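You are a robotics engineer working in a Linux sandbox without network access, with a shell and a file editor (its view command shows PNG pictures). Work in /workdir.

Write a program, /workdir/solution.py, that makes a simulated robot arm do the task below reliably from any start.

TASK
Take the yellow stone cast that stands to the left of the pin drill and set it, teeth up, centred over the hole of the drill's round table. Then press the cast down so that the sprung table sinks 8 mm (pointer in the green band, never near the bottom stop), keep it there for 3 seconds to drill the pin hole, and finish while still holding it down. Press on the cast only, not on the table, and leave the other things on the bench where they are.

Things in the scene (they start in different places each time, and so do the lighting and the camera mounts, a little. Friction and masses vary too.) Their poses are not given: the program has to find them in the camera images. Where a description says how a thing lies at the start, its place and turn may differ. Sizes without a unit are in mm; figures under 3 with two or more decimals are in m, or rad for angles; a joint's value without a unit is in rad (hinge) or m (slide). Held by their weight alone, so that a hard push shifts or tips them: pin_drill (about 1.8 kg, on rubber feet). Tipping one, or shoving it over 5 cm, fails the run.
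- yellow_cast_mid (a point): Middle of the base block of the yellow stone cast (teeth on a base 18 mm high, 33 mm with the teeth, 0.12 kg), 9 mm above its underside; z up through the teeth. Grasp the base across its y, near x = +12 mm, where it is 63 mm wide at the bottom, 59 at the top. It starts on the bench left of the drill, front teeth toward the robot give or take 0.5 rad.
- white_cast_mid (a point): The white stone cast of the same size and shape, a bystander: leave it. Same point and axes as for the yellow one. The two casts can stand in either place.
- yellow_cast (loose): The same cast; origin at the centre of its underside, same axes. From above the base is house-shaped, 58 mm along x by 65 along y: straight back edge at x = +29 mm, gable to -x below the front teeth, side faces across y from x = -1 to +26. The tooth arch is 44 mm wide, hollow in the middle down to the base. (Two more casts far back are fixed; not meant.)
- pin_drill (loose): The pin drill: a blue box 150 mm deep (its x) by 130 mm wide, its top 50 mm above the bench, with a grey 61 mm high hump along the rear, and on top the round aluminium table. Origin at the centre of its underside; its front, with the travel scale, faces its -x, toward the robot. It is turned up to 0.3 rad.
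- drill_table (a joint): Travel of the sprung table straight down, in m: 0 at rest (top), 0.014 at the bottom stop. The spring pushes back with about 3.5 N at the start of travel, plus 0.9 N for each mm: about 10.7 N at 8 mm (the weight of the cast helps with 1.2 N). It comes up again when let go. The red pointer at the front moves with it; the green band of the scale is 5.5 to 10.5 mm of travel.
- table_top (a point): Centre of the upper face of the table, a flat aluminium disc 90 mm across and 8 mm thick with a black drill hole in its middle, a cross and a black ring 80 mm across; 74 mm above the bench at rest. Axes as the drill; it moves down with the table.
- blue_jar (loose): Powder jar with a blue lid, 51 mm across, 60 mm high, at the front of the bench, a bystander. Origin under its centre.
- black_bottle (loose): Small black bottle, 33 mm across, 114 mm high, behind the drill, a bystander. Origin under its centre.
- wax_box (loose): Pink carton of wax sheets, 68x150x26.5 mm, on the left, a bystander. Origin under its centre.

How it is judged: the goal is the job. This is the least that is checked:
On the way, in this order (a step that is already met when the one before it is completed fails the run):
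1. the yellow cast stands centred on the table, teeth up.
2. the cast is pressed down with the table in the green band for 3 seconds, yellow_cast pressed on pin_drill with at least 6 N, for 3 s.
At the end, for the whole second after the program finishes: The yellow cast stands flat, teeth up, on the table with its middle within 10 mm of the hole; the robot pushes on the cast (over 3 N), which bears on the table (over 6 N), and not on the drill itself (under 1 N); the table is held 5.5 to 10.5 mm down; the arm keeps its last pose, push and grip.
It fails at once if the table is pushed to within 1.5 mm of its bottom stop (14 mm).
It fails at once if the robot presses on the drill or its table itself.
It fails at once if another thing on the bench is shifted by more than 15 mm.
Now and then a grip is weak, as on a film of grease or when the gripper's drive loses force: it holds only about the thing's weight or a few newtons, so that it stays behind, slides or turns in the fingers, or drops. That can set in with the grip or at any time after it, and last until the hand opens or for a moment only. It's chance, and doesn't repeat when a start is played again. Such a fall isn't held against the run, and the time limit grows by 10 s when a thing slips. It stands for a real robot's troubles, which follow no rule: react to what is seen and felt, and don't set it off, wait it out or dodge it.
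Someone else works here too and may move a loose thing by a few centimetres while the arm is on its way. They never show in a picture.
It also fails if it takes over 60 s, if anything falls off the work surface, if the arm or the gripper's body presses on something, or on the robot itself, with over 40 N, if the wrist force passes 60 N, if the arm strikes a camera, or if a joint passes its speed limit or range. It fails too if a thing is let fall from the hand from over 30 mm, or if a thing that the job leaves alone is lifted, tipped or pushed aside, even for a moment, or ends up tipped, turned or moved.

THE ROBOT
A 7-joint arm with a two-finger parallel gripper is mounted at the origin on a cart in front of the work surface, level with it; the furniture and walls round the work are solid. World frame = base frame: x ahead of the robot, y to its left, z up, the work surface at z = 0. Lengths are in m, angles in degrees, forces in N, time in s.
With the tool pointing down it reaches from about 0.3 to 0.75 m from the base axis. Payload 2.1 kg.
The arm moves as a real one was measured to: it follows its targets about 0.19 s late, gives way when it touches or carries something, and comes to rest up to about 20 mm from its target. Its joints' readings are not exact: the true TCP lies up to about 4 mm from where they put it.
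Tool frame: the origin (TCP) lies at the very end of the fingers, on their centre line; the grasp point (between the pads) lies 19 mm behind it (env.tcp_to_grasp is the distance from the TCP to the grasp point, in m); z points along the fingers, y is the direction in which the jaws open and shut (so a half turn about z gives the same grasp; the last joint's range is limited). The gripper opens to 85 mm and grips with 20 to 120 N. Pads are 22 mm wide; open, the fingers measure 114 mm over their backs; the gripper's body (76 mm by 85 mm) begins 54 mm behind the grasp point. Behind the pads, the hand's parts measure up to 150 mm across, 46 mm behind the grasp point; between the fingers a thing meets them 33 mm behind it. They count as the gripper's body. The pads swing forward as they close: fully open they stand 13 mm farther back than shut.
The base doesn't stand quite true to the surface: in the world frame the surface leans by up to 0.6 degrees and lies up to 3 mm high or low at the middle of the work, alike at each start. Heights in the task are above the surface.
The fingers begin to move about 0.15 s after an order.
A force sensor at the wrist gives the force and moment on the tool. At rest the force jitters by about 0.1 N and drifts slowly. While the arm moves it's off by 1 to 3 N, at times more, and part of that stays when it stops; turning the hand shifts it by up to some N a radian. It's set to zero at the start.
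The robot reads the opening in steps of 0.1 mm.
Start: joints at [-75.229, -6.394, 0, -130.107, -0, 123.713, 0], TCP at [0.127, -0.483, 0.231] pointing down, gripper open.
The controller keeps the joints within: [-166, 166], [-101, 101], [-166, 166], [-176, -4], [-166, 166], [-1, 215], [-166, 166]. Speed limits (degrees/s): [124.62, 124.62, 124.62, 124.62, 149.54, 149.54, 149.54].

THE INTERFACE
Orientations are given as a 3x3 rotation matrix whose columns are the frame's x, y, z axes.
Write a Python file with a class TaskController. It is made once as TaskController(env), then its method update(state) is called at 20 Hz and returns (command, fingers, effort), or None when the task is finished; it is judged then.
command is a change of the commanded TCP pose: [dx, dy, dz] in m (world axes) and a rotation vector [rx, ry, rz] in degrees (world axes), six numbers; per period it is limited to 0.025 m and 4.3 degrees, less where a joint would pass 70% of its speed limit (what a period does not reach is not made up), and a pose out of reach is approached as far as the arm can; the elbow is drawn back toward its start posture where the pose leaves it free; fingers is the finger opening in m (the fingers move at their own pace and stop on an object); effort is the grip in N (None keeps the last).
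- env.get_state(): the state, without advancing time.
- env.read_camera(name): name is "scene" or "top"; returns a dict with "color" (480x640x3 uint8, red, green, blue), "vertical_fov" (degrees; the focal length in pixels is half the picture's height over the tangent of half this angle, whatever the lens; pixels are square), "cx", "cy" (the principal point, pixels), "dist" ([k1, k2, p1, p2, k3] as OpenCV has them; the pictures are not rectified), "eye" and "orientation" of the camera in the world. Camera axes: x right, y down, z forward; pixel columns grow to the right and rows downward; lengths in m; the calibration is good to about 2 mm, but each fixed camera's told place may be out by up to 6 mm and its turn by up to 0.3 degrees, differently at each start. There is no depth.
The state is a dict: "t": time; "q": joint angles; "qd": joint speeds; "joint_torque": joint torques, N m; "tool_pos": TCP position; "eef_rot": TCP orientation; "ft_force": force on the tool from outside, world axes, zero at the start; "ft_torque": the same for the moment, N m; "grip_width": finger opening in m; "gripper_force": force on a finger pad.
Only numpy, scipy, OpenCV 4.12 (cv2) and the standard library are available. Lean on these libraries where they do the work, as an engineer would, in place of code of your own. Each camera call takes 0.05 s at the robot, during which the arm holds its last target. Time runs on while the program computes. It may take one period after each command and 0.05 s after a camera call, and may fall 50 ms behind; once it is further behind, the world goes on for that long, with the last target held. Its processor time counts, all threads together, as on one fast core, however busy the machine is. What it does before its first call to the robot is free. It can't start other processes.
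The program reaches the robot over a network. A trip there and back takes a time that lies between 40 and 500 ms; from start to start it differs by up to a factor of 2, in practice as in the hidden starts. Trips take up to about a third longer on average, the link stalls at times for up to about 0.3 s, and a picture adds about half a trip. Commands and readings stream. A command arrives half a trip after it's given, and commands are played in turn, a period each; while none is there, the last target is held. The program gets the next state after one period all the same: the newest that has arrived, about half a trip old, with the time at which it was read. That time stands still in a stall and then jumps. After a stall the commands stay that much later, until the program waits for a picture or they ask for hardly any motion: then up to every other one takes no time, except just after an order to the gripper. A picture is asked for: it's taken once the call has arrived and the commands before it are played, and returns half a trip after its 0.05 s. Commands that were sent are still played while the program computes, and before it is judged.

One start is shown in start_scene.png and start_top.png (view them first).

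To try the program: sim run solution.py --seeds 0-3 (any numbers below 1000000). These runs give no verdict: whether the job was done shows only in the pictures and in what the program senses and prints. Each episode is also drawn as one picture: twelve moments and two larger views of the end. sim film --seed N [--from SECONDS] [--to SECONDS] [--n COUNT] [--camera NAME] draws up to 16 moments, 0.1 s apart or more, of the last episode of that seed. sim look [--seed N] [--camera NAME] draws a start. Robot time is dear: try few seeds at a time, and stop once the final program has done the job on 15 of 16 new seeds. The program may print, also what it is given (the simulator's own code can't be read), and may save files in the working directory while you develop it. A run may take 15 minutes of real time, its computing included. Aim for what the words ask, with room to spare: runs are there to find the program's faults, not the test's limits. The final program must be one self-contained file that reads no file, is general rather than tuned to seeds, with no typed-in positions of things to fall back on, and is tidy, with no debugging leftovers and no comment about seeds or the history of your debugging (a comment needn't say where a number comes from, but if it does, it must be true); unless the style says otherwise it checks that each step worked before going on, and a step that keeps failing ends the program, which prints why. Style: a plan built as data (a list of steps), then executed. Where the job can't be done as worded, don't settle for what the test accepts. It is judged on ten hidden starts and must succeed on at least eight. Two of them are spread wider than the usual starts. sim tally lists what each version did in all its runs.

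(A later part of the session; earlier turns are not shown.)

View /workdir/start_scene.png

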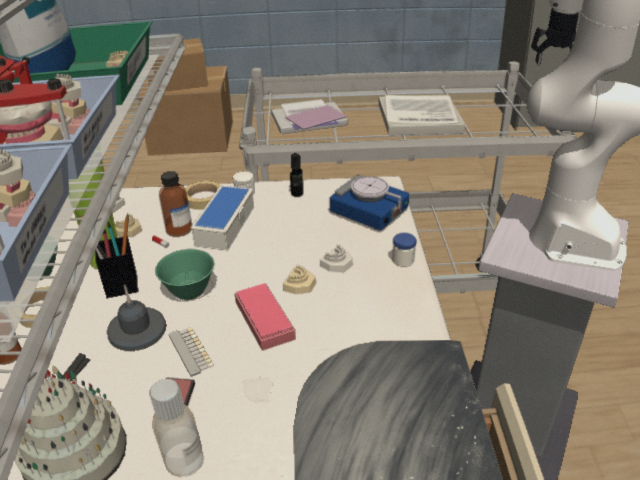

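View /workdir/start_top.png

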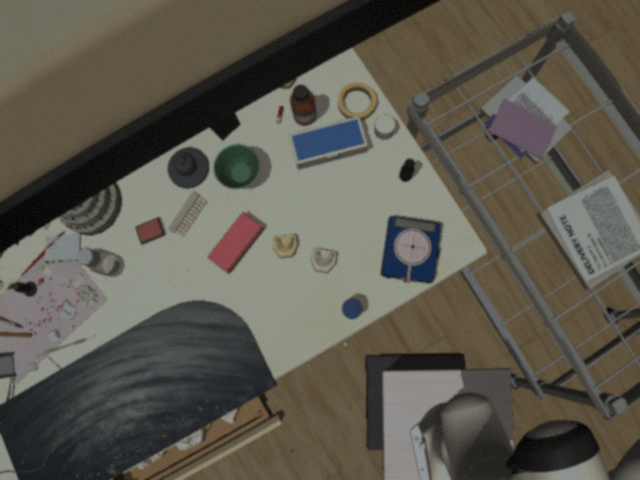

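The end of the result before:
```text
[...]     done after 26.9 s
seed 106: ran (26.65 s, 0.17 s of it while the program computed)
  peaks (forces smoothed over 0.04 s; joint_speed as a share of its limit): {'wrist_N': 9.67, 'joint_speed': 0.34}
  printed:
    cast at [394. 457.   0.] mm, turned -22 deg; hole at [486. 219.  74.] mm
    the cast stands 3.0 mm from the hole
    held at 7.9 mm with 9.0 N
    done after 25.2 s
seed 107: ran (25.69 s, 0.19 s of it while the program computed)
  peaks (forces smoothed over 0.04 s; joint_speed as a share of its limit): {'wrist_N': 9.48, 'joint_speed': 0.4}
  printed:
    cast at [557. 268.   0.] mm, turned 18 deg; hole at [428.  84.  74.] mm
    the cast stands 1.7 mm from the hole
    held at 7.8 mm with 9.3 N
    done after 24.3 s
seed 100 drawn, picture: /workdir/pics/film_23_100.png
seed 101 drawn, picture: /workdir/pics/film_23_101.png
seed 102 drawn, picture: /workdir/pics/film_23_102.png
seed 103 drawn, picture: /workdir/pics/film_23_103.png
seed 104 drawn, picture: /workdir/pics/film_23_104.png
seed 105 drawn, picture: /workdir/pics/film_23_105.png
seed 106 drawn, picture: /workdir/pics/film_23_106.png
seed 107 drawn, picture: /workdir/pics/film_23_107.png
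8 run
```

```bash
cd /workdir; cat > mont.py <<'E'
import cv2,sys,numpy as np,glob
t=[]
for s in range(int(sys.argv[1]),int(sys.argv[2])+1):
    im=cv2.imread(sorted(glob.glob(f'pics/film_*_{s}.png'))[-1]); z=cv2.resize(im[675+130:675+300,600+190:600+410],None,fx=2.2,fy=2.2,interpolation=cv2.INTER_CUBIC); cv2.putText(z,str(s),(5,25),0,.9,(0,0,255),2); t.append(z)
cv2.imwrite('z.png',np.vstack([np.hstack(t[i:i+4]) for i in range(0,len(t),4)]))
E
python3 mont.py 100 107; cat solution.py
```

View /workdir/z.png

```text
"""Set the yellow cast on the pin drill's table and press it down to drill the pin hole.

The top camera lays out the scene while the arm is out of its way; the scene camera follows the
cast and the drill while the arm works. The cast is set down, let go and checked, and only then
pressed, with the fingertips on the tooth arch, so that the press does not depend on the grip.
Lengths are in m, angles in rad, forces in N. The plan is the list PLAN near the end.
"""
import copy
from collections import Counter, deque, namedtuple

import cv2
import numpy as np
from scipy.optimize import least_squares
from scipy.spatial.transform import Rotation

cv2.setNumThreads(1)

PERIOD = 0.05
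UP = np.array([0.0, 0.0, 1.0])

# ------------------------------------------------------------------ the things

BASE_HEIGHT, CAST_HEIGHT = 0.018, 0.033
TABLE_HEIGHT, TABLE_RADIUS, RING_RADIUS = 0.074, 0.045, 0.040
DRILL_HALF, DRILL_TOP = np.array([0.075, 0.065]), 0.05    # the table stands in its middle
PRELOAD, SPRING = 3.5 - 1.2, 900.0    # push at which the loaded table starts to sink; N/m beyond
TRAVEL, DRILL_TIME = 0.008, 3.0


def mirrored(half, z):
    """Points of an outline that is symmetric in y, from one half of it in mm."""
    return np.array([(x / 1e3, side * y / 1e3, z) for x, y in half for side in (1, -1)])


def box(xs, ys, zs):
    return np.array([(x, y, z) for x in xs for y in ys for z in zs])


def cylinder(radius, zs):
    return np.array([(radius * np.cos(a), radius * np.sin(a), z) for a in np.arange(12) * np.pi / 6 for z in zs])


# Shapes are lists of convex solids, each given by its corners.
HALF_ARCH = np.array([(25, 21.5, 18), (25, 10.5, 18), (3, 21.5, 18), (-13, 0, 18),
                      (15.5, 21.5, 33), (15.5, 17.5, 33), (-2.5, 18, 33), (-15, 0, 33)]) / 1e3
CAST = [np.vstack([mirrored([(29, 25.5), (26, 31), (-2.5, 33), (-29, 16.5)], 0.0),
                   mirrored([(27, 24.5), (25.5, 29), (-2.5, 31), (-27, 15.5)], BASE_HEIGHT)]),
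        HALF_ARCH, HALF_ARCH * [1, -1, 1]]

# ------------------------------------------------------------------ how the job is done

Grasp = namedtuple("Grasp", "x yaw width")    # place along the cast, turn of the hand, opening when held
GRASPS = (Grasp(0.011, 0.0, 0.061),           # across the side faces
          Grasp(0.0, np.pi / 2, 0.057))       # front to back, if the drill is in the way of the first
OPEN, GRIP_FORCE = 0.085, 25.0    # a hard grip would squeeze the tapered base out of the fingers
EMPTY = 0.02                # opening below which no part of the cast can be between the fingers
GRASP_HEIGHT = 0.001        # TCP above the cast's underside; the half-open fingers end 6 mm higher
LOOK_HEIGHT = 0.07          # TCP above the cast's underside at which the hand leaves it in view
CLEAR_HEIGHT = 0.13         # above everything that stands in the working area
PRESS_OPENING, PRESS_X = 0.025, 0.002    # puts one fingertip on each side of the tooth arch
CENTRED, CENTRED_LIMIT = 0.005, 0.007    # offset aimed for; offset accepted once corrected or short of time
LAST_CORRECTION = 33.0      # time after which a further correction would crowd out the press
REACH = (0.25, 0.82)
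OPEN_SETBACK = 0.013        # of the fully open fingertips behind the TCP
MOMENT_HEIGHT = 0.27        # the wrist moment is taken about a point roughly this far above the TCP
UPRIGHT = 0.93              # least score, seen from the side, of a cast that stands teeth up
FAINT_YELLOW = 0.1          # log colour ratio; the cast has about 0.3


class StepFailed(Exception):
    """A step's check failed; `resume` overrides the step that the plan would go back to."""

    def __init__(self, reason, resume=None):
        super().__init__(reason)
        self.resume = resume


def turn(yaw):
    return Rotation.from_euler("z", yaw).as_matrix()


def wrap(angle):
    return (angle + np.pi) % (2 * np.pi) - np.pi


def placed(shape, pos, yaw):
    rot = turn(yaw)
    return [pos + solid @ rot.T for solid in shape]


def level(vector):
    return vector * [1, 1, 0]


def at_height(point, z):
    return level(point) + z * UP


def gap(a, b):
    """Horizontal distance."""
    return np.linalg.norm(level(a - b))


def limited(vector, size):
    return vector * min(1.0, size / max(np.linalg.norm(vector), 1e-12))


def smooth(u):
    return u * u * (3 - 2 * u)


# ------------------------------------------------------------------ vision

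class Fit(namedtuple("Fit", "pos yaw score")):
    """A pose of the cast; `score` is the share of the yellow pixels that it explains."""

    @property
    def on_table(self):
        return self.pos[2] > TABLE_HEIGHT / 2


NOT_FOUND = Fit(np.zeros(3), 0.0, 0.0)


class View:
    """A picture with its camera model, white-balanced so that the bench is (1, 1, 1)."""

    def __init__(self, shot, bench=None):
        self.eye, self.rot = np.asarray(shot["eye"]), np.asarray(shot["orientation"])
        self.focal = len(shot["color"]) / 2 / np.tan(np.radians(shot["vertical_fov"]) / 2)
        self.matrix = np.array([[self.focal, 0, shot["cx"]], [0, self.focal, shot["cy"]], [0, 0, 1]])
        self.dist = np.asarray(shot["dist"], float)
        self.image = shot["color"].astype(np.float32)
        self.bench = self._bench_colour() if bench is None else bench
        self.image /= self.bench
        red, green, blue = cv2.split(cv2.GaussianBlur(self.image, (0, 0), 0.6) + 0.03)
        tint = np.log((red + green) / (2 * blue))     # a ratio, so that shadows hardly change it
        self.blue, self.warm = np.maximum(-tint, 0), tint
        red_or_green = np.abs(np.log(red / green) - 0.05) > 0.2
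        self.yellow = np.where(~red_or_green & (green > 0.18), tint, 0)
        self.other_colour = cv2.dilate((red_or_green | (self.blue > 0.25)).astype(np.uint8), np.ones((3, 3))) > 0

    def _bench_colour(self):
        """The bench is the commonest bright colour in front of the robot."""
        r, a = np.meshgrid(np.linspace(0.4, 0.7, 30), np.linspace(-0.1, 0.8, 40))
        colours = self.sample(self.image, np.stack([r * np.cos(a), r * np.sin(a), 0 * r], -1)).reshape(-1, 3)
        brightness = colours.sum(axis=1)
        return np.median(colours[brightness >= np.median(brightness)], axis=0)

    def shifted(self, shift):
        """The same view with everything it sees moved by `shift`."""
        other = copy.copy(self)
        other.eye = self.eye + shift
        return other

    def project(self, points):
        local = (points - self.eye) @ self.rot
        x, y = local[..., 0] / local[..., 2], local[..., 1] / local[..., 2]
        k1, k2, p1, p2, k3 = self.dist
        r2 = x * x + y * y
        gain = 1 + r2 * (k1 + r2 * (k2 + r2 * k3))
        bent = np.stack([x * gain + 2 * p1 * x * y + p2 * (r2 + 2 * x * x),
                         y * gain + 2 * p2 * x * y + p1 * (r2 + 2 * y * y)], -1)
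        return bent * self.focal + self.matrix[:2, 2]

    def on_plane(self, pixels, z):
        flat = cv2.undistortPoints(np.asarray(pixels, float).reshape(-1, 1, 2), self.matrix, self.dist)
        rays = np.c_[flat[:, 0], np.ones(len(flat))] @ self.rot.T
        return self.eye + rays * ((z - self.eye[2]) / rays[:, 2:])

    def sample(self, image, points):
        pixels = self.project(points).astype(np.float32)
        return cv2.remap(image, pixels, None, cv2.INTER_LINEAR, borderMode=cv2.BORDER_REPLICATE)

    def pixel_size(self, point):
        return np.linalg.norm(point - self.eye) / self.focal

    def mask(self, solids):
        """The pixels that the solids cover."""
        canvas = np.zeros(self.blue.shape, np.uint8)
        for solid in solids:
            cv2.fillConvexPoly(canvas, cv2.convexHull(np.round(self.project(solid)).astype(np.int32)), 1)
        return canvas > 0

    def depth_inside(self, solid, pixels):
        """How far each pixel lies inside the solid's outline (negative outside)."""
        corners = self.project(solid)
        hull = corners[cv2.convexHull(corners.astype(np.float32), returnPoints=False)[:, 0]]
        edges = np.roll(hull, -1, axis=0) - hull
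        normals = np.c_[-edges[:, 1], edges[:, 0]] / np.linalg.norm(edges, axis=1, keepdims=True)
        return (normals @ pixels.T - (hull * normals).sum(axis=1, keepdims=True)).min(axis=0)


def level_grid(centre, half, step):
    """A horizontal square of points; rows run along x and columns along y."""
    ticks = np.arange(-round(half / step), round(half / step) + 1) * step
    x, y = np.meshgrid(ticks, ticks, indexing="ij")
    return np.stack([x, y, 0 * x], -1) + centre


def fit_cast(view, pos, yaws, in_front=(), ignored=None):
    """Fit the outline of a cast that stands upright at the height of `pos` to the yellow pixels there.

    Where the solids `in_front` or things of another colour may cover it, a lack of yellow does not count against it.
    """
    region = view.mask([pos + cylinder(0.052, (-0.006, 0.04))])
    if ignored is not None:
        region &= ~ignored
    rows, cols = np.nonzero(region)
    values = view.yellow[rows, cols]
    if (values > FAINT_YELLOW).sum() < 60:
        return NOT_FOUND
    full = np.median(values[values > 0.6 * np.sort(values)[-40]])
    ground = max(np.percentile(np.r_[values[values < 0.55 * full], 0], 75), 0)    # shadows can be tinted
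    observed = np.clip(((values - ground) / (full - ground) - 0.12) / 0.73, 0, 1)
    usable = ~(view.mask(in_front) | view.other_colour)[rows, cols] | (observed > 0.8)
    pixels, observed = np.c_[cols, rows][usable].astype(float), observed[usable]

    def pose(p):    # scaled so that each unknown moves the outline by about 1 mm
        return pos + [p[0] / 1e3, p[1] / 1e3, 0], p[2] / 30

    def misfit(p):
        depth = np.max([view.depth_inside(solid, pixels) for solid in placed(CAST, *pose(p))], axis=0)
        return 0.5 + 0.5 * np.tanh((depth - 0.6) / 0.7) - observed

    best = min((least_squares(misfit, [0, 0, 30 * yaw], x_scale=5.0, xtol=1e-3, ftol=1e-3, max_nfev=25)
                for yaw in yaws), key=lambda result: result.cost)
    place, yaw = pose(best.x)
    return Fit(place, wrap(yaw), 1 - 2 * best.cost / (observed ** 2).sum())


def yellow_patches(view, z, near, within, ignored=None):
    """(Yellowness, place) of the cast-sized yellow patches, taken to stand at height z; yellowest first."""
    patches = []
    for threshold in (2 * FAINT_YELLOW, 1.5 * FAINT_YELLOW, FAINT_YELLOW):
        mask = view.yellow > threshold
        if ignored is not None:
            mask &= ~ignored
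        mask = cv2.morphologyEx(mask.astype(np.uint8), cv2.MORPH_OPEN, np.ones((3, 3)))
        _, labels, stats, centres = cv2.connectedComponentsWithStats(mask)
        for label, place in enumerate(at_height(view.on_plane(np.nan_to_num(centres), z + 0.015), z)):
            area = stats[label, cv2.CC_STAT_AREA] * view.pixel_size(place) ** 2
            if (1.2e-3 < area < 5e-3 and gap(place, near) < within and REACH[0] < np.hypot(*place[:2]) < REACH[1]
                    and all(gap(place, other) > 0.02 for _, other in patches)):
                patches.append((np.median(view.yellow[labels == label]), place))
    return sorted(patches, key=lambda patch: -patch[0])


def find_drill(view):
    """Rough centre and turn of the drill, the blue box with a pale disc in its middle."""
    step = 0.004
    grid = level_grid(np.array([REACH[1] / 2, 0, 0.06]), 0.6 * REACH[1], step)
    r = np.linalg.norm(level_grid(np.zeros(3), 0.07, step), axis=2)
    ring, disc = (r > 0.048) & (r < 0.062), r < 0.04
    blue = view.sample((view.blue > 0.25).astype(np.float32), grid)
    score = cv2.filter2D(blue, -1, ring / ring.sum() - 2 * disc / disc.sum())
    if score.max() < 0.35:
        raise StepFailed("the drill was not found")
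    centre = grid[np.unravel_index(score.argmax(), score.shape)]
    outline = level_grid(np.zeros(3), 0.08, 0.002)
    body = (np.abs(outline[..., :2]) < DRILL_HALF).all(axis=2)
    yaw = max(np.arange(-0.7, 0.71, 0.04), key=lambda yaw: np.sum(
        view.sample(view.blue, at_height(centre, DRILL_TOP) + outline @ turn(yaw).T)[body] > 0.25))
    return centre, yaw


def match_map(view, image, pattern, near, span):
    """Correlation of a round pattern with 1 mm pixels with the image, over level_grid(near, span)."""
    half = len(pattern) // 2
    inside = np.linalg.norm(level_grid(np.zeros(3), half, 1), axis=2) <= half
    seen = view.sample(image, level_grid(near, half * 0.001 + span, 0.001))
    match = cv2.matchTemplate(seen, pattern.astype(np.float32), cv2.TM_CCOEFF_NORMED, mask=inside.astype(np.float32))
    return np.where(np.abs(match) < 1.001, match, 0)    # featureless places give no valid correlation


def peak(match, near, span):
    """Place on the table's level and score of the best match."""
    place = level_grid(near, span, 0.001)[np.unravel_index(match.argmax(), match.shape)]
    return at_height(place, TABLE_HEIGHT), match.max()


def find_hole(view, near, span):
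    """The bare table's hole, by its whole marked face and by the dot alone, which a shadow leaves intact."""
    r = np.linalg.norm(level_grid(np.zeros(3), TABLE_RADIUS - 0.002, 0.001), axis=2)
    dot, ring = np.exp(-(r / 0.004) ** 2), np.exp(-((r - RING_RADIUS) / 0.0025) ** 2)
    light = view.image.min(axis=2) + 0.03
    marks = light / cv2.morphologyEx(light, cv2.MORPH_CLOSE, np.ones((5, 5)))
    near = at_height(near, TABLE_HEIGHT)
    by_face = match_map(view, light, -0.6 * dot - 0.25 * ring, near, span)
    by_dot = match_map(view, marks, -dot[17:-17, 17:-17], near, span)
    return peak((by_face + by_dot) / 2, near, span)


class TableTracker:
    """Finds the table again by its outline against the blue box, which shadows and the cast leave intact."""

    RADIUS, SPAN = 0.06, 0.08

    def __init__(self, view, hole):
        self.learn(view, hole)

    def learn(self, view, hole):
        self.pattern = view.sample(view.blue, self._grid(hole))

    def find(self, view, near):
        return peak(match_map(view, view.blue, self.pattern, at_height(near, DRILL_TOP), self.SPAN), near, self.SPAN)

    def hidden(self, view, hole, solids):
        """Share of the blue round the table that the solids may cover."""
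        covered = view.sample(view.mask(solids).astype(np.float32), self._grid(hole))
        return np.average(covered, weights=self.pattern)

    def _grid(self, hole):
        return level_grid(at_height(hole, DRILL_TOP), self.RADIUS, 0.001)


class World:
    """Where the cast and the drill are, kept in one frame although the cameras disagree by some mm."""

    def __init__(self, env):
        self.env = env
        self.cast = self.hole = self.drill_yaw = None
        self.fixed_hole = None    # where the hole itself, not just the table's outline, was last seen
        self.bench = {}           # bench colour in each camera
        self.shift = {}           # corrections: of the "top" camera, of the scene camera at "bench" and "table"
        self.trackers = {}
        self.yellowness = 0.0
        self.backdrop = None      # yellowish pixels of the scene camera that are not the cast
< truncated lines 329-549 >
...                        or abs(wrap(yaw - self.yaw)) > 0.05):
            yield self.steer(goal, yaw, speed)
        if np.linalg.norm(goal - self.pos) > tolerance + 0.008:
            raise StepFailed(f"the arm stopped {1e3 * np.linalg.norm(goal - self.pos):.0f} mm from its goal")

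    def rise(self, z, speed=0.12):
        if self.pos[2] < z - 0.005:
            yield from self.glide(at_height(self.pos, z + 0.005), self.yaw, speed)

    def stop(self):
        """Take back the part of the downward commands that is still on its way."""
        yield self.send(np.r_[0, 0, max(-self.pending()[2], 0), 0, 0, 0])

    def move_fingers(self, opening):
        """Order an opening and wait until the fingers have come to rest."""
        self.fingers = opening
        ordered = self.clock
        while self.time < ordered + self.lag + self.late + 0.05:
            yield np.zeros(6)
        recent = deque(maxlen=4)
        for _ in range(40):
            if not recent or self.time > recent[-1][0]:
                recent.append((self.time, self.width))
            if abs(self.width - opening) < 0.002 or (len(recent) == 4 and np.ptp(recent, axis=0)[1] < 0.0004):
                return
            yield np.zeros(6)


# ------------------------------------------------------------------ the steps

class Job:
    """The steps of the plan. Each is a generator of commands that raises StepFailed if its check fails."""

    def __init__(self, env, arm):
        self.env, self.arm, self.world = env, arm, World(env)
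        self.home = arm.pos
        self.grasp, self.yaw = GRASPS[0], arm.yaw
        self.aim_bias = np.zeros(3)       # where the arm must aim, less where the cameras see things
        self.nudge = np.zeros(3)          # added to that after a finger has met something
        self.held = None                  # from the TCP to the cast in the hand
        self.corrections = 0
        self.tare = np.zeros(6)
        self.contact = None               # TCP where the table began to sink

    def look(self, name="scene"):
        view = self.world.view(name)
        self.arm.sense(self.env.get_state(), after_picture=True)
        return view

    def push(self, samples=2):
        return (self.arm.wrench(samples) - self.tare)[2]

    def over_cast(self, x, height):
        cast = self.world.cast
        return cast.pos + turn(cast.yaw) @ [x, 0, height] + self.aim_bias + self.nudge

    def while_holding(self, motion):
        """Run a motion, but only for as long as the cast is between the fingers."""
        for command in motion:
            if self.arm.width < EMPTY:
                raise StepFailed("the cast slipped out of the fingers", resume="withdraw")
            yield command

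    def withdraw(self):
        """Clear the cameras' view."""
        arm = self.arm
        yield from arm.rise(CLEAR_HEIGHT + 0.02, speed=0.2)
        arm.fingers = OPEN
        aside = turn(0.6) @ self.home
        yield from arm.glide(aside, bearing(aside), 0.4)
        yield from arm.wait(arm.lag)

    def survey(self):
        """Locate the cast and the hole; the first pictures also time the link."""
        yield from self.arm.wait(PERIOD)
        top = self.look("top")
        before = self.arm.time
        scene = self.look()
        trip = (self.arm.time - before - 0.05) / 1.5
        if self.world.cast is None:
            self.arm.lag = 0.23 + np.clip(trip, 0.04, 0.5)
        self.world.survey(top, scene)
        print(f"cast at {np.round(1e3 * self.world.cast.pos)} mm, turned {np.degrees(self.world.cast.yaw):.0f} deg;"
              f" hole at {np.round(1e3 * self.world.hole)} mm")

    def choose_grasp(self):
        """Take the first grasp that keeps the open fingers off the drill."""
        cast = self.world.cast
        fingers = box((-0.014, 0.014), (-0.057, 0.057), [0.0])
        for grasp in GRASPS:
            outline, = placed([fingers], self.over_cast(grasp.x, 0), cast.yaw + grasp.yaw)
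            if cast.on_table or self.world.room_beside_drill(outline) > 0.004:
                self.grasp, self.yaw = grasp, easier_yaw(cast.yaw + grasp.yaw, cast.pos)
                return
        raise StepFailed("the cast stands too close to the drill to be grasped")

    def approach(self):
        """Hover over the cast, and make sure that it is still there."""
        arm, world = self.arm, self.world
        arm.fingers = OPEN
        for _ in range(3):
            self.choose_grasp()
            hover = self.over_cast(self.grasp.x, LOOK_HEIGHT)
            if gap(hover, arm.pos) > 0.02 or abs(wrap(self.yaw - arm.yaw)) > 0.3:
                yield from arm.rise(CLEAR_HEIGHT)
                yield from arm.glide(at_height(hover, max(hover[2], CLEAR_HEIGHT)), self.yaw, 0.33, late_descent=True)
            yield from arm.reach(hover, self.yaw, 0.12, 0.01)
            expected, scene = world.cast, self.look()
            world.follow_table(scene, arm.solids())
            if not world.follow_cast(scene, arm.solids()):
                raise StepFailed("the cast is not where it was")
            moved = gap(world.cast.pos, expected.pos)
            if moved < 0.008 and abs(wrap(world.cast.yaw - expected.yaw)) < 0.15:
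                self.choose_grasp()
                return
            print(f"the cast has been moved by {1e3 * moved:.0f} mm")
            if moved > 0.014:
                self.nudge = np.zeros(3)
        raise StepFailed("the cast keeps moving")

    def straddle(self):
        """Lower the open fingers on both sides of the base, feeling for anything under them."""
        arm = self.arm
        self.tare = arm.wrench(6)
        goal = self.over_cast(self.grasp.x, GRASP_HEIGHT)
        for command in arm.reach(goal, self.yaw, 0.04, 0.0015):
            if self.push() > 4.0:
                yield from arm.stop()
                self.nudge += self.way_off_obstacle()
                yield from arm.rise(goal[2] + LOOK_HEIGHT)
                raise StepFailed("a finger came down on something")
            yield command

    def way_off_obstacle(self):
        """A shift toward the finger that touches if it is at a height of the cast, else away from it."""
        across, jaw_axis, _ = turn(self.yaw).T
        force, moment = np.split(self.arm.wrench(3) - self.tare, 2)
        side = np.sign((moment + np.cross(MOMENT_HEIGHT * UP, force)) @ across)
        tips = self.arm.pos[2] + OPEN_SETBACK - self.world.cast.pos[2]
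        on_cast = min(abs(tips - BASE_HEIGHT), abs(tips - CAST_HEIGHT)) < 0.004
        return (0.008 if on_cast else -0.004) * side * jaw_axis

    def grip(self):
        """Close on the base, and see where the cast has ended up in the hand."""
        arm, world = self.arm, self.world
        yield from arm.move_fingers(0.0)
        scene = self.look()
        if abs(arm.width - self.grasp.width) > 0.005 or arm.state["gripper_force"] < GRIP_FORCE / 2:
            reason = f"poor grip: {1e3 * arm.width:.0f} mm, {arm.state['gripper_force']:.0f} N"
            yield from arm.move_fingers(OPEN)
            yield from arm.rise(world.cast.pos[2] + LOOK_HEIGHT)
            raise StepFailed(reason)
        fit = world.see_cast(scene, world.cast.pos, world.cast.yaw, arm.solids())
        if fit.score > 0.8 and gap(fit.pos, world.cast.pos) < 0.02:
            world.cast, self.nudge = fit, np.zeros(3)
            jaw_axis = turn(arm.yaw)[:, 1]
            self.aim_bias += ((arm.pos - self.over_cast(self.grasp.x, 0)) @ jaw_axis) * jaw_axis
        self.held = world.cast.pos - arm.pos

    def carry(self):
        """Bring the cast over the hole, wherever the drill is by then."""
        arm, world = self.arm, self.world
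        if world.cast.on_table:
            height = 0.015
            yield from self.while_holding(arm.rise(TABLE_HEIGHT + height))
        else:
            height = 0.035
            yield from self.while_holding(arm.rise(CLEAR_HEIGHT, speed=0.14))
            world.follow_table(self.look(), arm.solids())
            goal = at_height(world.hole - self.held, CLEAR_HEIGHT)
            yield from self.while_holding(arm.glide(goal, self.yaw, 0.2))
        for _ in range(3):
            hole = world.hole
            yield from self.while_holding(arm.reach(hole - self.held + height * UP, self.yaw, 0.08, 0.007))
            if not world.follow_table(self.look()):
                raise StepFailed("the drill is not seen under the hand")
            if gap(hole, world.hole) < 0.008:
                return
        raise StepFailed("the drill keeps moving")

    def set_down(self):
        """Lower the cast until the table takes its weight, but never so far that the fingers could touch."""
        arm = self.arm
        seat = self.world.hole - self.held
        self.tare = arm.wrench(6)
        start = arm.time
        while (above := arm.pos[2] - seat[2]) > -0.002 and arm.width > EMPTY:
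            if self.push(3) > (1.6 if above < 0.005 else 3.0):
                break
            if arm.time > start + 8.0:
                raise StepFailed("the cast does not come down to the table")
            lined_up = gap(arm.pos, seat) < 0.0015 or arm.time > start + 3.5
            aim = -0.004 if lined_up else min(above, 0.005)
            yield arm.steer(seat + aim * UP, self.yaw, np.interp(above, [0.008, 0.025], [0.012, 0.035]))
        yield from arm.stop()
        if arm.width > EMPTY and gap(arm.pos, seat) > 0.007:
            raise StepFailed("the arm is off the table's centre")

    def release(self):
        arm, world = self.arm, self.world
        world.cast = world.cast._replace(pos=at_height(arm.pos + self.held, TABLE_HEIGHT))
        yield from arm.move_fingers(OPEN)
        if arm.width < OPEN - 0.005:
            raise StepFailed("the fingers did not open")

    def inspect(self):
        """With the hand clear of it, see that the cast stands upright and centred."""
        arm, world = self.arm, self.world
        hover = self.over_cast(self.grasp.x, 0.058)
        yield from arm.glide(hover, self.yaw, 0.1)
        yield from arm.reach(hover, self.yaw, 0.08, 0.008)
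        scene = self.look()
        if not (world.follow_cast(scene, arm.solids()) and world.cast.score > UPRIGHT and world.follow_table(scene)):
            raise StepFailed("the cast is not seen standing on the table")
        offset = gap(world.cast.pos, world.hole)
        print(f"the cast stands {1e3 * offset:.1f} mm from the hole")
        if offset > TABLE_RADIUS:
            raise StepFailed("the cast is not on the table")
        if offset > (CENTRED if self.corrections == 0 and arm.time < LAST_CORRECTION else CENTRED_LIMIT):
            self.corrections += 1
            raise StepFailed("the cast is off centre", resume="approach")

    def touch(self):
        """Bring the fingertips down on the tooth arch."""
        arm = self.arm
        self.yaw = easier_yaw(self.world.cast.yaw, self.world.cast.pos)
        teeth = self.over_cast(PRESS_X, CAST_HEIGHT)
        arm.fingers = PRESS_OPENING
        if abs(wrap(self.yaw - arm.yaw)) > 0.3:
            yield from arm.glide(teeth + 0.025 * UP, self.yaw, 0.1)
        yield from arm.reach(teeth + 0.015 * UP, self.yaw, 0.04, 0.004)
        yield from arm.move_fingers(PRESS_OPENING)
        self.tare = arm.wrench(6)
        deadline = arm.time + 6.0
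        while self.push(3) < PRELOAD:
            if arm.pos[2] < teeth[2] - 0.009 or arm.time > deadline:
                raise StepFailed("the fingertips did not meet the teeth")
            yield arm.steer(teeth - 0.015 * UP, self.yaw, 0.015)
        self.contact = arm.pos + max(self.push(1) - PRELOAD, 0) / SPRING * UP
        if self.contact[2] > teeth[2] + 0.007:
            raise StepFailed("the cast stands too high to be flat on the table")

    def travel(self):
        """The table's travel: the mean of what the arm's position and the spring's force say."""
        by_position = self.contact[2] - self.arm.pos[2]
        by_force = (self.push(4) - PRELOAD) / SPRING
        if abs(by_position - by_force) > 0.0035:
            raise StepFailed(f"position ({1e3 * by_position:.1f} mm) and force ({1e3 * by_force:.1f} mm) disagree")
        return (by_position + by_force) / 2

    def press(self):
        arm = self.arm
        deadline = arm.time + 8.0
        while abs(short := TRAVEL - self.travel()) > 0.0005:
            if arm.time > deadline:
                raise StepFailed("the table does not settle at its depth")
            # The arm gives way about as much as the spring does, so its target has to go twice as far.
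            yield arm.steer(at_height(self.contact, arm.pos[2] - 2 * short), self.yaw, 0.015)

    def hold(self):
        arm = self.arm
        end = arm.time + DRILL_TIME + 0.6
        while arm.time < end:
            if abs(self.travel() - TRAVEL) > 0.0015:
                raise StepFailed("the table has left its depth")
            yield np.zeros(6)
        print(f"held at {1e3 * (self.contact[2] - arm.pos[2]):.1f} mm with {self.push(6):.1f} N")


# ------------------------------------------------------------------ the plan

Step = namedtuple("Step", "name action on_failure tries")

PLAN = [
    Step("withdraw", Job.withdraw, "withdraw", 2),    # only after a failure: the arm starts out of view
    Step("survey", Job.survey, "survey", 3),
    Step("approach", Job.approach, "withdraw", 3),
    Step("straddle", Job.straddle, "approach", 4),
    Step("grip", Job.grip, "approach", 4),
    Step("carry", Job.carry, "carry", 4),
    Step("set down", Job.set_down, "carry", 3),
    Step("release", Job.release, "release", 2),
    Step("inspect", Job.inspect, "withdraw", 4),
    Step("touch", Job.touch, "inspect", 3),
    Step("press", Job.press, "inspect", 3),
    Step("hold", Job.hold, "press", 3),
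]
FIRST_STEP = "survey"


def execute(plan, job):
    """Run the steps in turn; one that fails sends the job back, or ends it when out of tries."""
    names = [step.name for step in plan]
    failures = Counter()
    index = names.index(FIRST_STEP)
    while index < len(plan):
        step = plan[index]
        try:
            yield from step.action(job)
            index += 1
        except StepFailed as failure:
            failures[step.name] += 1
            print(f"{job.arm.time:.1f} s, {step.name}: {failure}")
            if failures[step.name] >= step.tries:
                print(f"giving up: '{step.name}' failed {step.tries} times")
                return
            index = names.index(failure.resume or step.on_failure)
    print(f"done after {job.arm.time:.1f} s")


class TaskController:
    def __init__(self, env):
        self.env, self.arm, self.commands = env, Arm(), None

    def update(self, state):
        self.arm.sense(state)
        if self.commands is None:
            self.commands = execute(PLAN, Job(self.env, self.arm))
        command = next(self.commands, None)
        return None if command is None else (command, self.arm.fingers, GRIP_FORCE)
```

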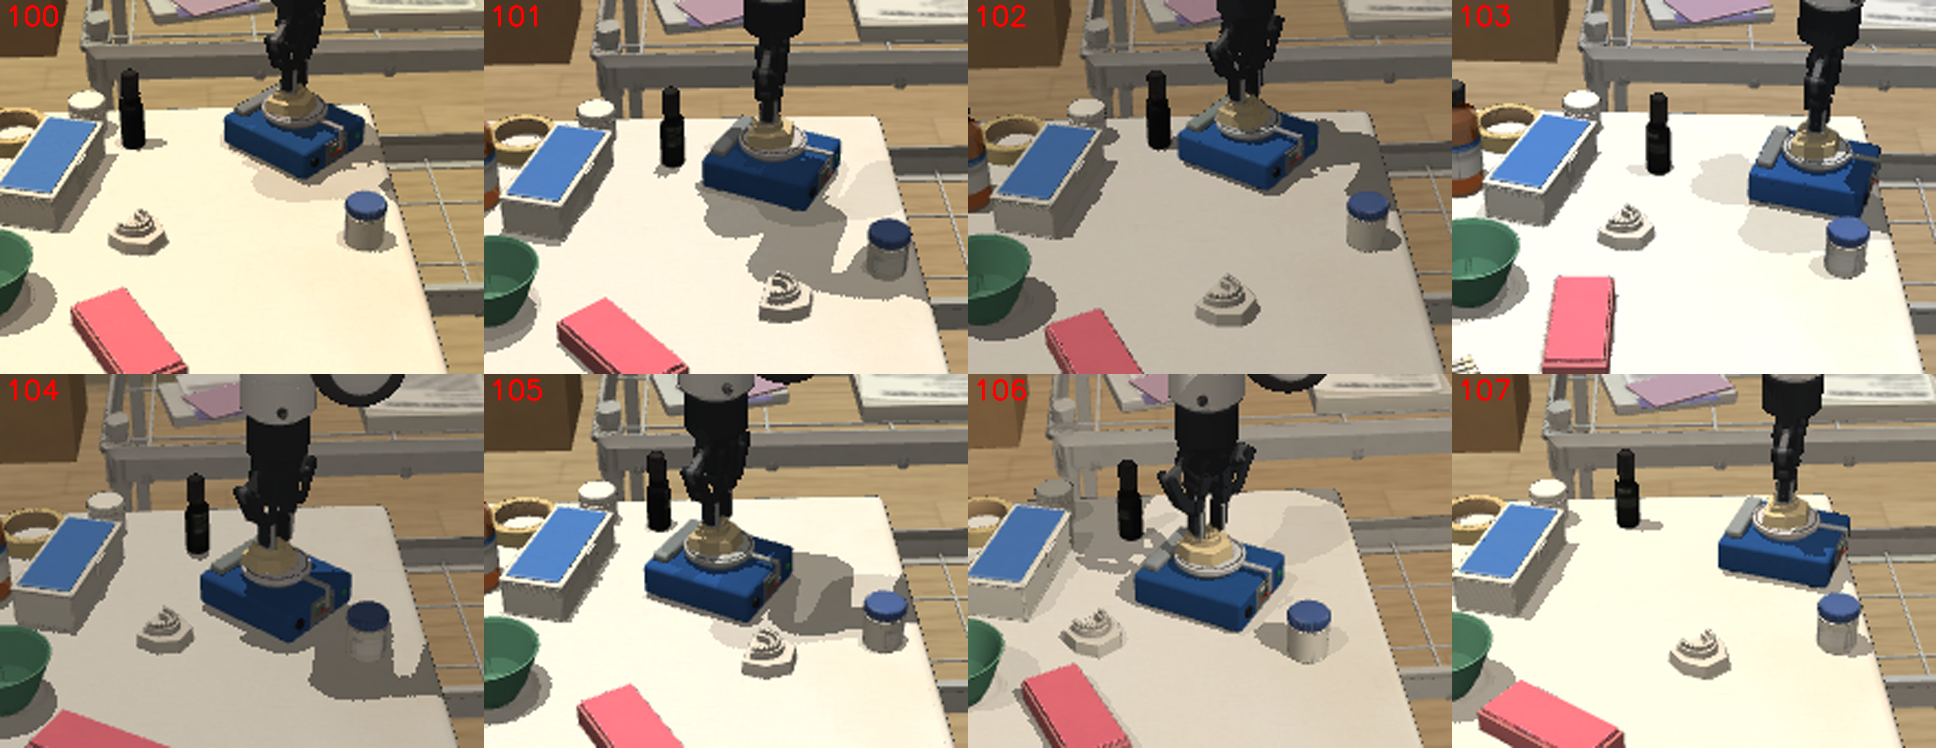

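```bash
cd /workdir; sim run solution.py --seeds 108-115 --film | grep -v drawn; python3 mont.py 108 115; sim tally
```

View /workdir/z.png

```text
seed 108: ran (31.13 s, 0.31 s of it while the program computed)
  peaks (forces smoothed over 0.04 s; joint_speed as a share of its limit): {'wrist_N': 9.07, 'joint_speed': 0.46}; upsets: ['yellow_cast was moved 27 mm at 2.9 s']
  printed:
    cast at [461. 280.   0.] mm, turned 15 deg; hole at [412. 155.  74.] mm
    the cast has been moved by 27 mm
    the cast stands 2.8 mm from the hole
    held at 7.8 mm with 9.1 N
    done after 29.7 s
seed 109: ran (25.29 s, 0.18 s of it while the program computed)
  peaks (forces smoothed over 0.04 s; joint_speed as a share of its limit): {'wrist_N': 9.68, 'joint_speed': 0.34}
  printed:
    cast at [332. 343.   0.] mm, turned 2 deg; hole at [436. 164.  74.] mm
    the cast stands 3.4 mm from the hole
    held at 7.9 mm with 9.1 N
    done after 23.9 s
seed 110: ran (25.13 s, 0.23 s of it while the program computed)
  peaks (forces smoothed over 0.04 s; joint_speed as a share of its limit): {'wrist_N': 9.55, 'joint_speed': 0.34}
  printed:
    cast at [334. 340.   0.] mm, turned 13 deg; hole at [458. 222.  74.] mm
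    the cast stands 4.8 mm from the hole
    held at 8.0 mm with 9.1 N
    done after 23.8 s
seed 111: ran (25.12 s, 0.28 s of it while the program computed)
  peaks (forces smoothed over 0.04 s; joint_speed as a share of its limit): {'wrist_N': 8.78, 'joint_speed': 0.33}
  printed:
    cast at [402. 432.   0.] mm, turned 19 deg; hole at [456. 177.  74.] mm
    the cast stands 1.5 mm from the hole
    held at 7.7 mm with 9.1 N
    done after 23.8 s
seed 112: ran (31.69 s, 0.2 s of it while the program computed)
  peaks (forces smoothed over 0.04 s; joint_speed as a share of its limit): {'wrist_N': 9.99, 'joint_speed': 0.33}
  printed:
    cast at [408. 403.   0.] mm, turned -8 deg; hole at [383. 261.  74.] mm
    8.8 s, grip: poor grip: 62 mm, 6 N
    the cast stands 1.1 mm from the hole
    held at 7.9 mm with 9.2 N
    done after 30.3 s
seed 113: ran (30.19 s, 0.23 s of it while the program computed)
  peaks (forces smoothed over 0.04 s; joint_speed as a share of its limit): {'wrist_N': 9.35, 'joint_speed': 0.38}
  printed:
    cast at [591. 275.   0.] mm, turned -13 deg; hole at [491.  83.  74.] mm
    9.1 s, grip: poor grip: 61 mm, 4 N
    the cast stands 2.1 mm from the hole
    held at 7.7 mm with 9.1 N
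    done after 28.8 s
seed 114: ran (23.72 s, 0.16 s of it while the program computed)
  peaks (forces smoothed over 0.04 s; joint_speed as a share of its limit): {'wrist_N': 9.81, 'joint_speed': 0.32}
  printed:
    cast at [458. 325.   0.] mm, turned -24 deg; hole at [487.  84.  74.] mm
    the cast stands 4.0 mm from the hole
    held at 7.7 mm with 9.1 N
    done after 22.4 s
seed 115: ran (25.24 s, 0.19 s of it while the program computed)
  peaks (forces smoothed over 0.04 s; joint_speed as a share of its limit): {'wrist_N': 9.48, 'joint_speed': 0.33}
  printed:
    cast at [458. 386.   0.] mm, turned -4 deg; hole at [480. 190.  74.] mm
    the cast stands 3.9 mm from the hole
    held at 7.7 mm with 9.4 N
    done after 23.8 s
8 run
version 1, cap.py: 2 runs, on seeds 0-1; peak wrist force 0 N, highest fall 0 mm, largest shift of a thing to be left alone 0 mm
version 2, exp.py: 1 runs, on seeds 0; peak wrist force 10 N, highest fall 0 mm, largest shift of a thing to be left alone 0 mm
version 3, dev.py: 4 runs, on seeds 1-4; peak wrist force 14 N, highest fall 0 mm, largest shift of a thing to be left alone 0 mm
version 4, dev.py: 4 runs, on seeds 5,8,12,20; peak wrist force 10 N, highest fall 0 mm, largest shift of a thing to be left alone 0 mm
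version 5, dev1.py: 1 runs, on seeds 21; peak wrist force 11 N, highest fall 0 mm, largest shift of a thing to be left alone 1 mm
version 6, dev2.py: 1 runs, on seeds 18; peak wrist force 9 N, highest fall 0 mm, largest shift of a thing to be left alone 0 mm
version 7, dev1.py: 2 runs, on seeds 21-22; peak wrist force 10 N, highest fall 102 mm, largest shift of a thing to be left alone 0 mm
version 8, solution.py as it stands: 16 runs, on seeds 100-115; peak wrist force 10 N, highest fall 0 mm, largest shift of a thing to be left alone 0 mm
```

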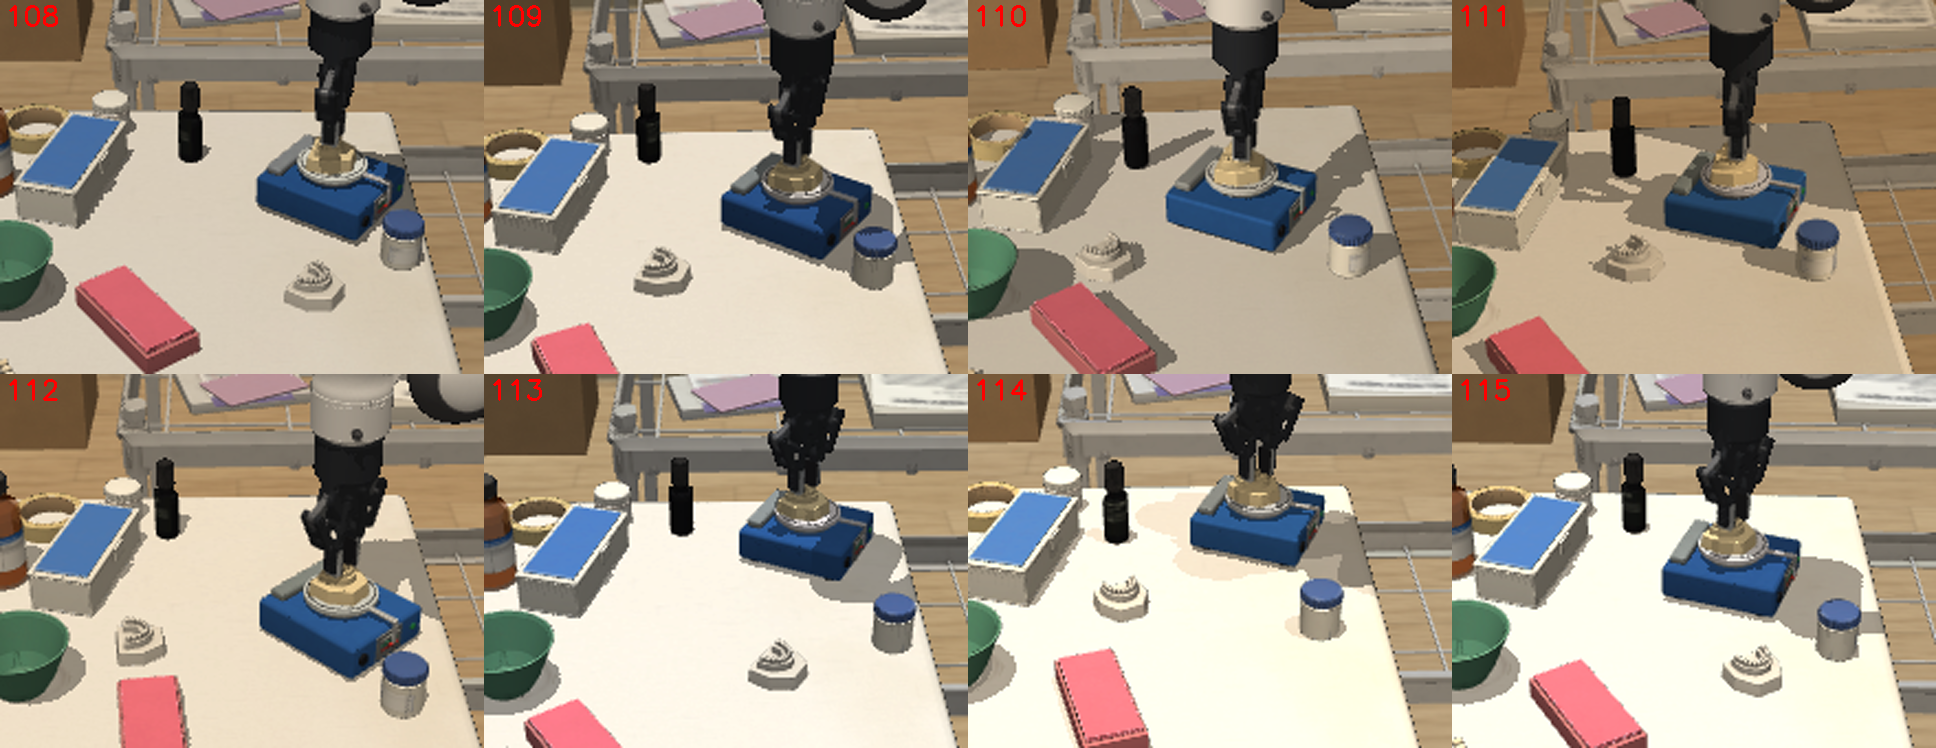

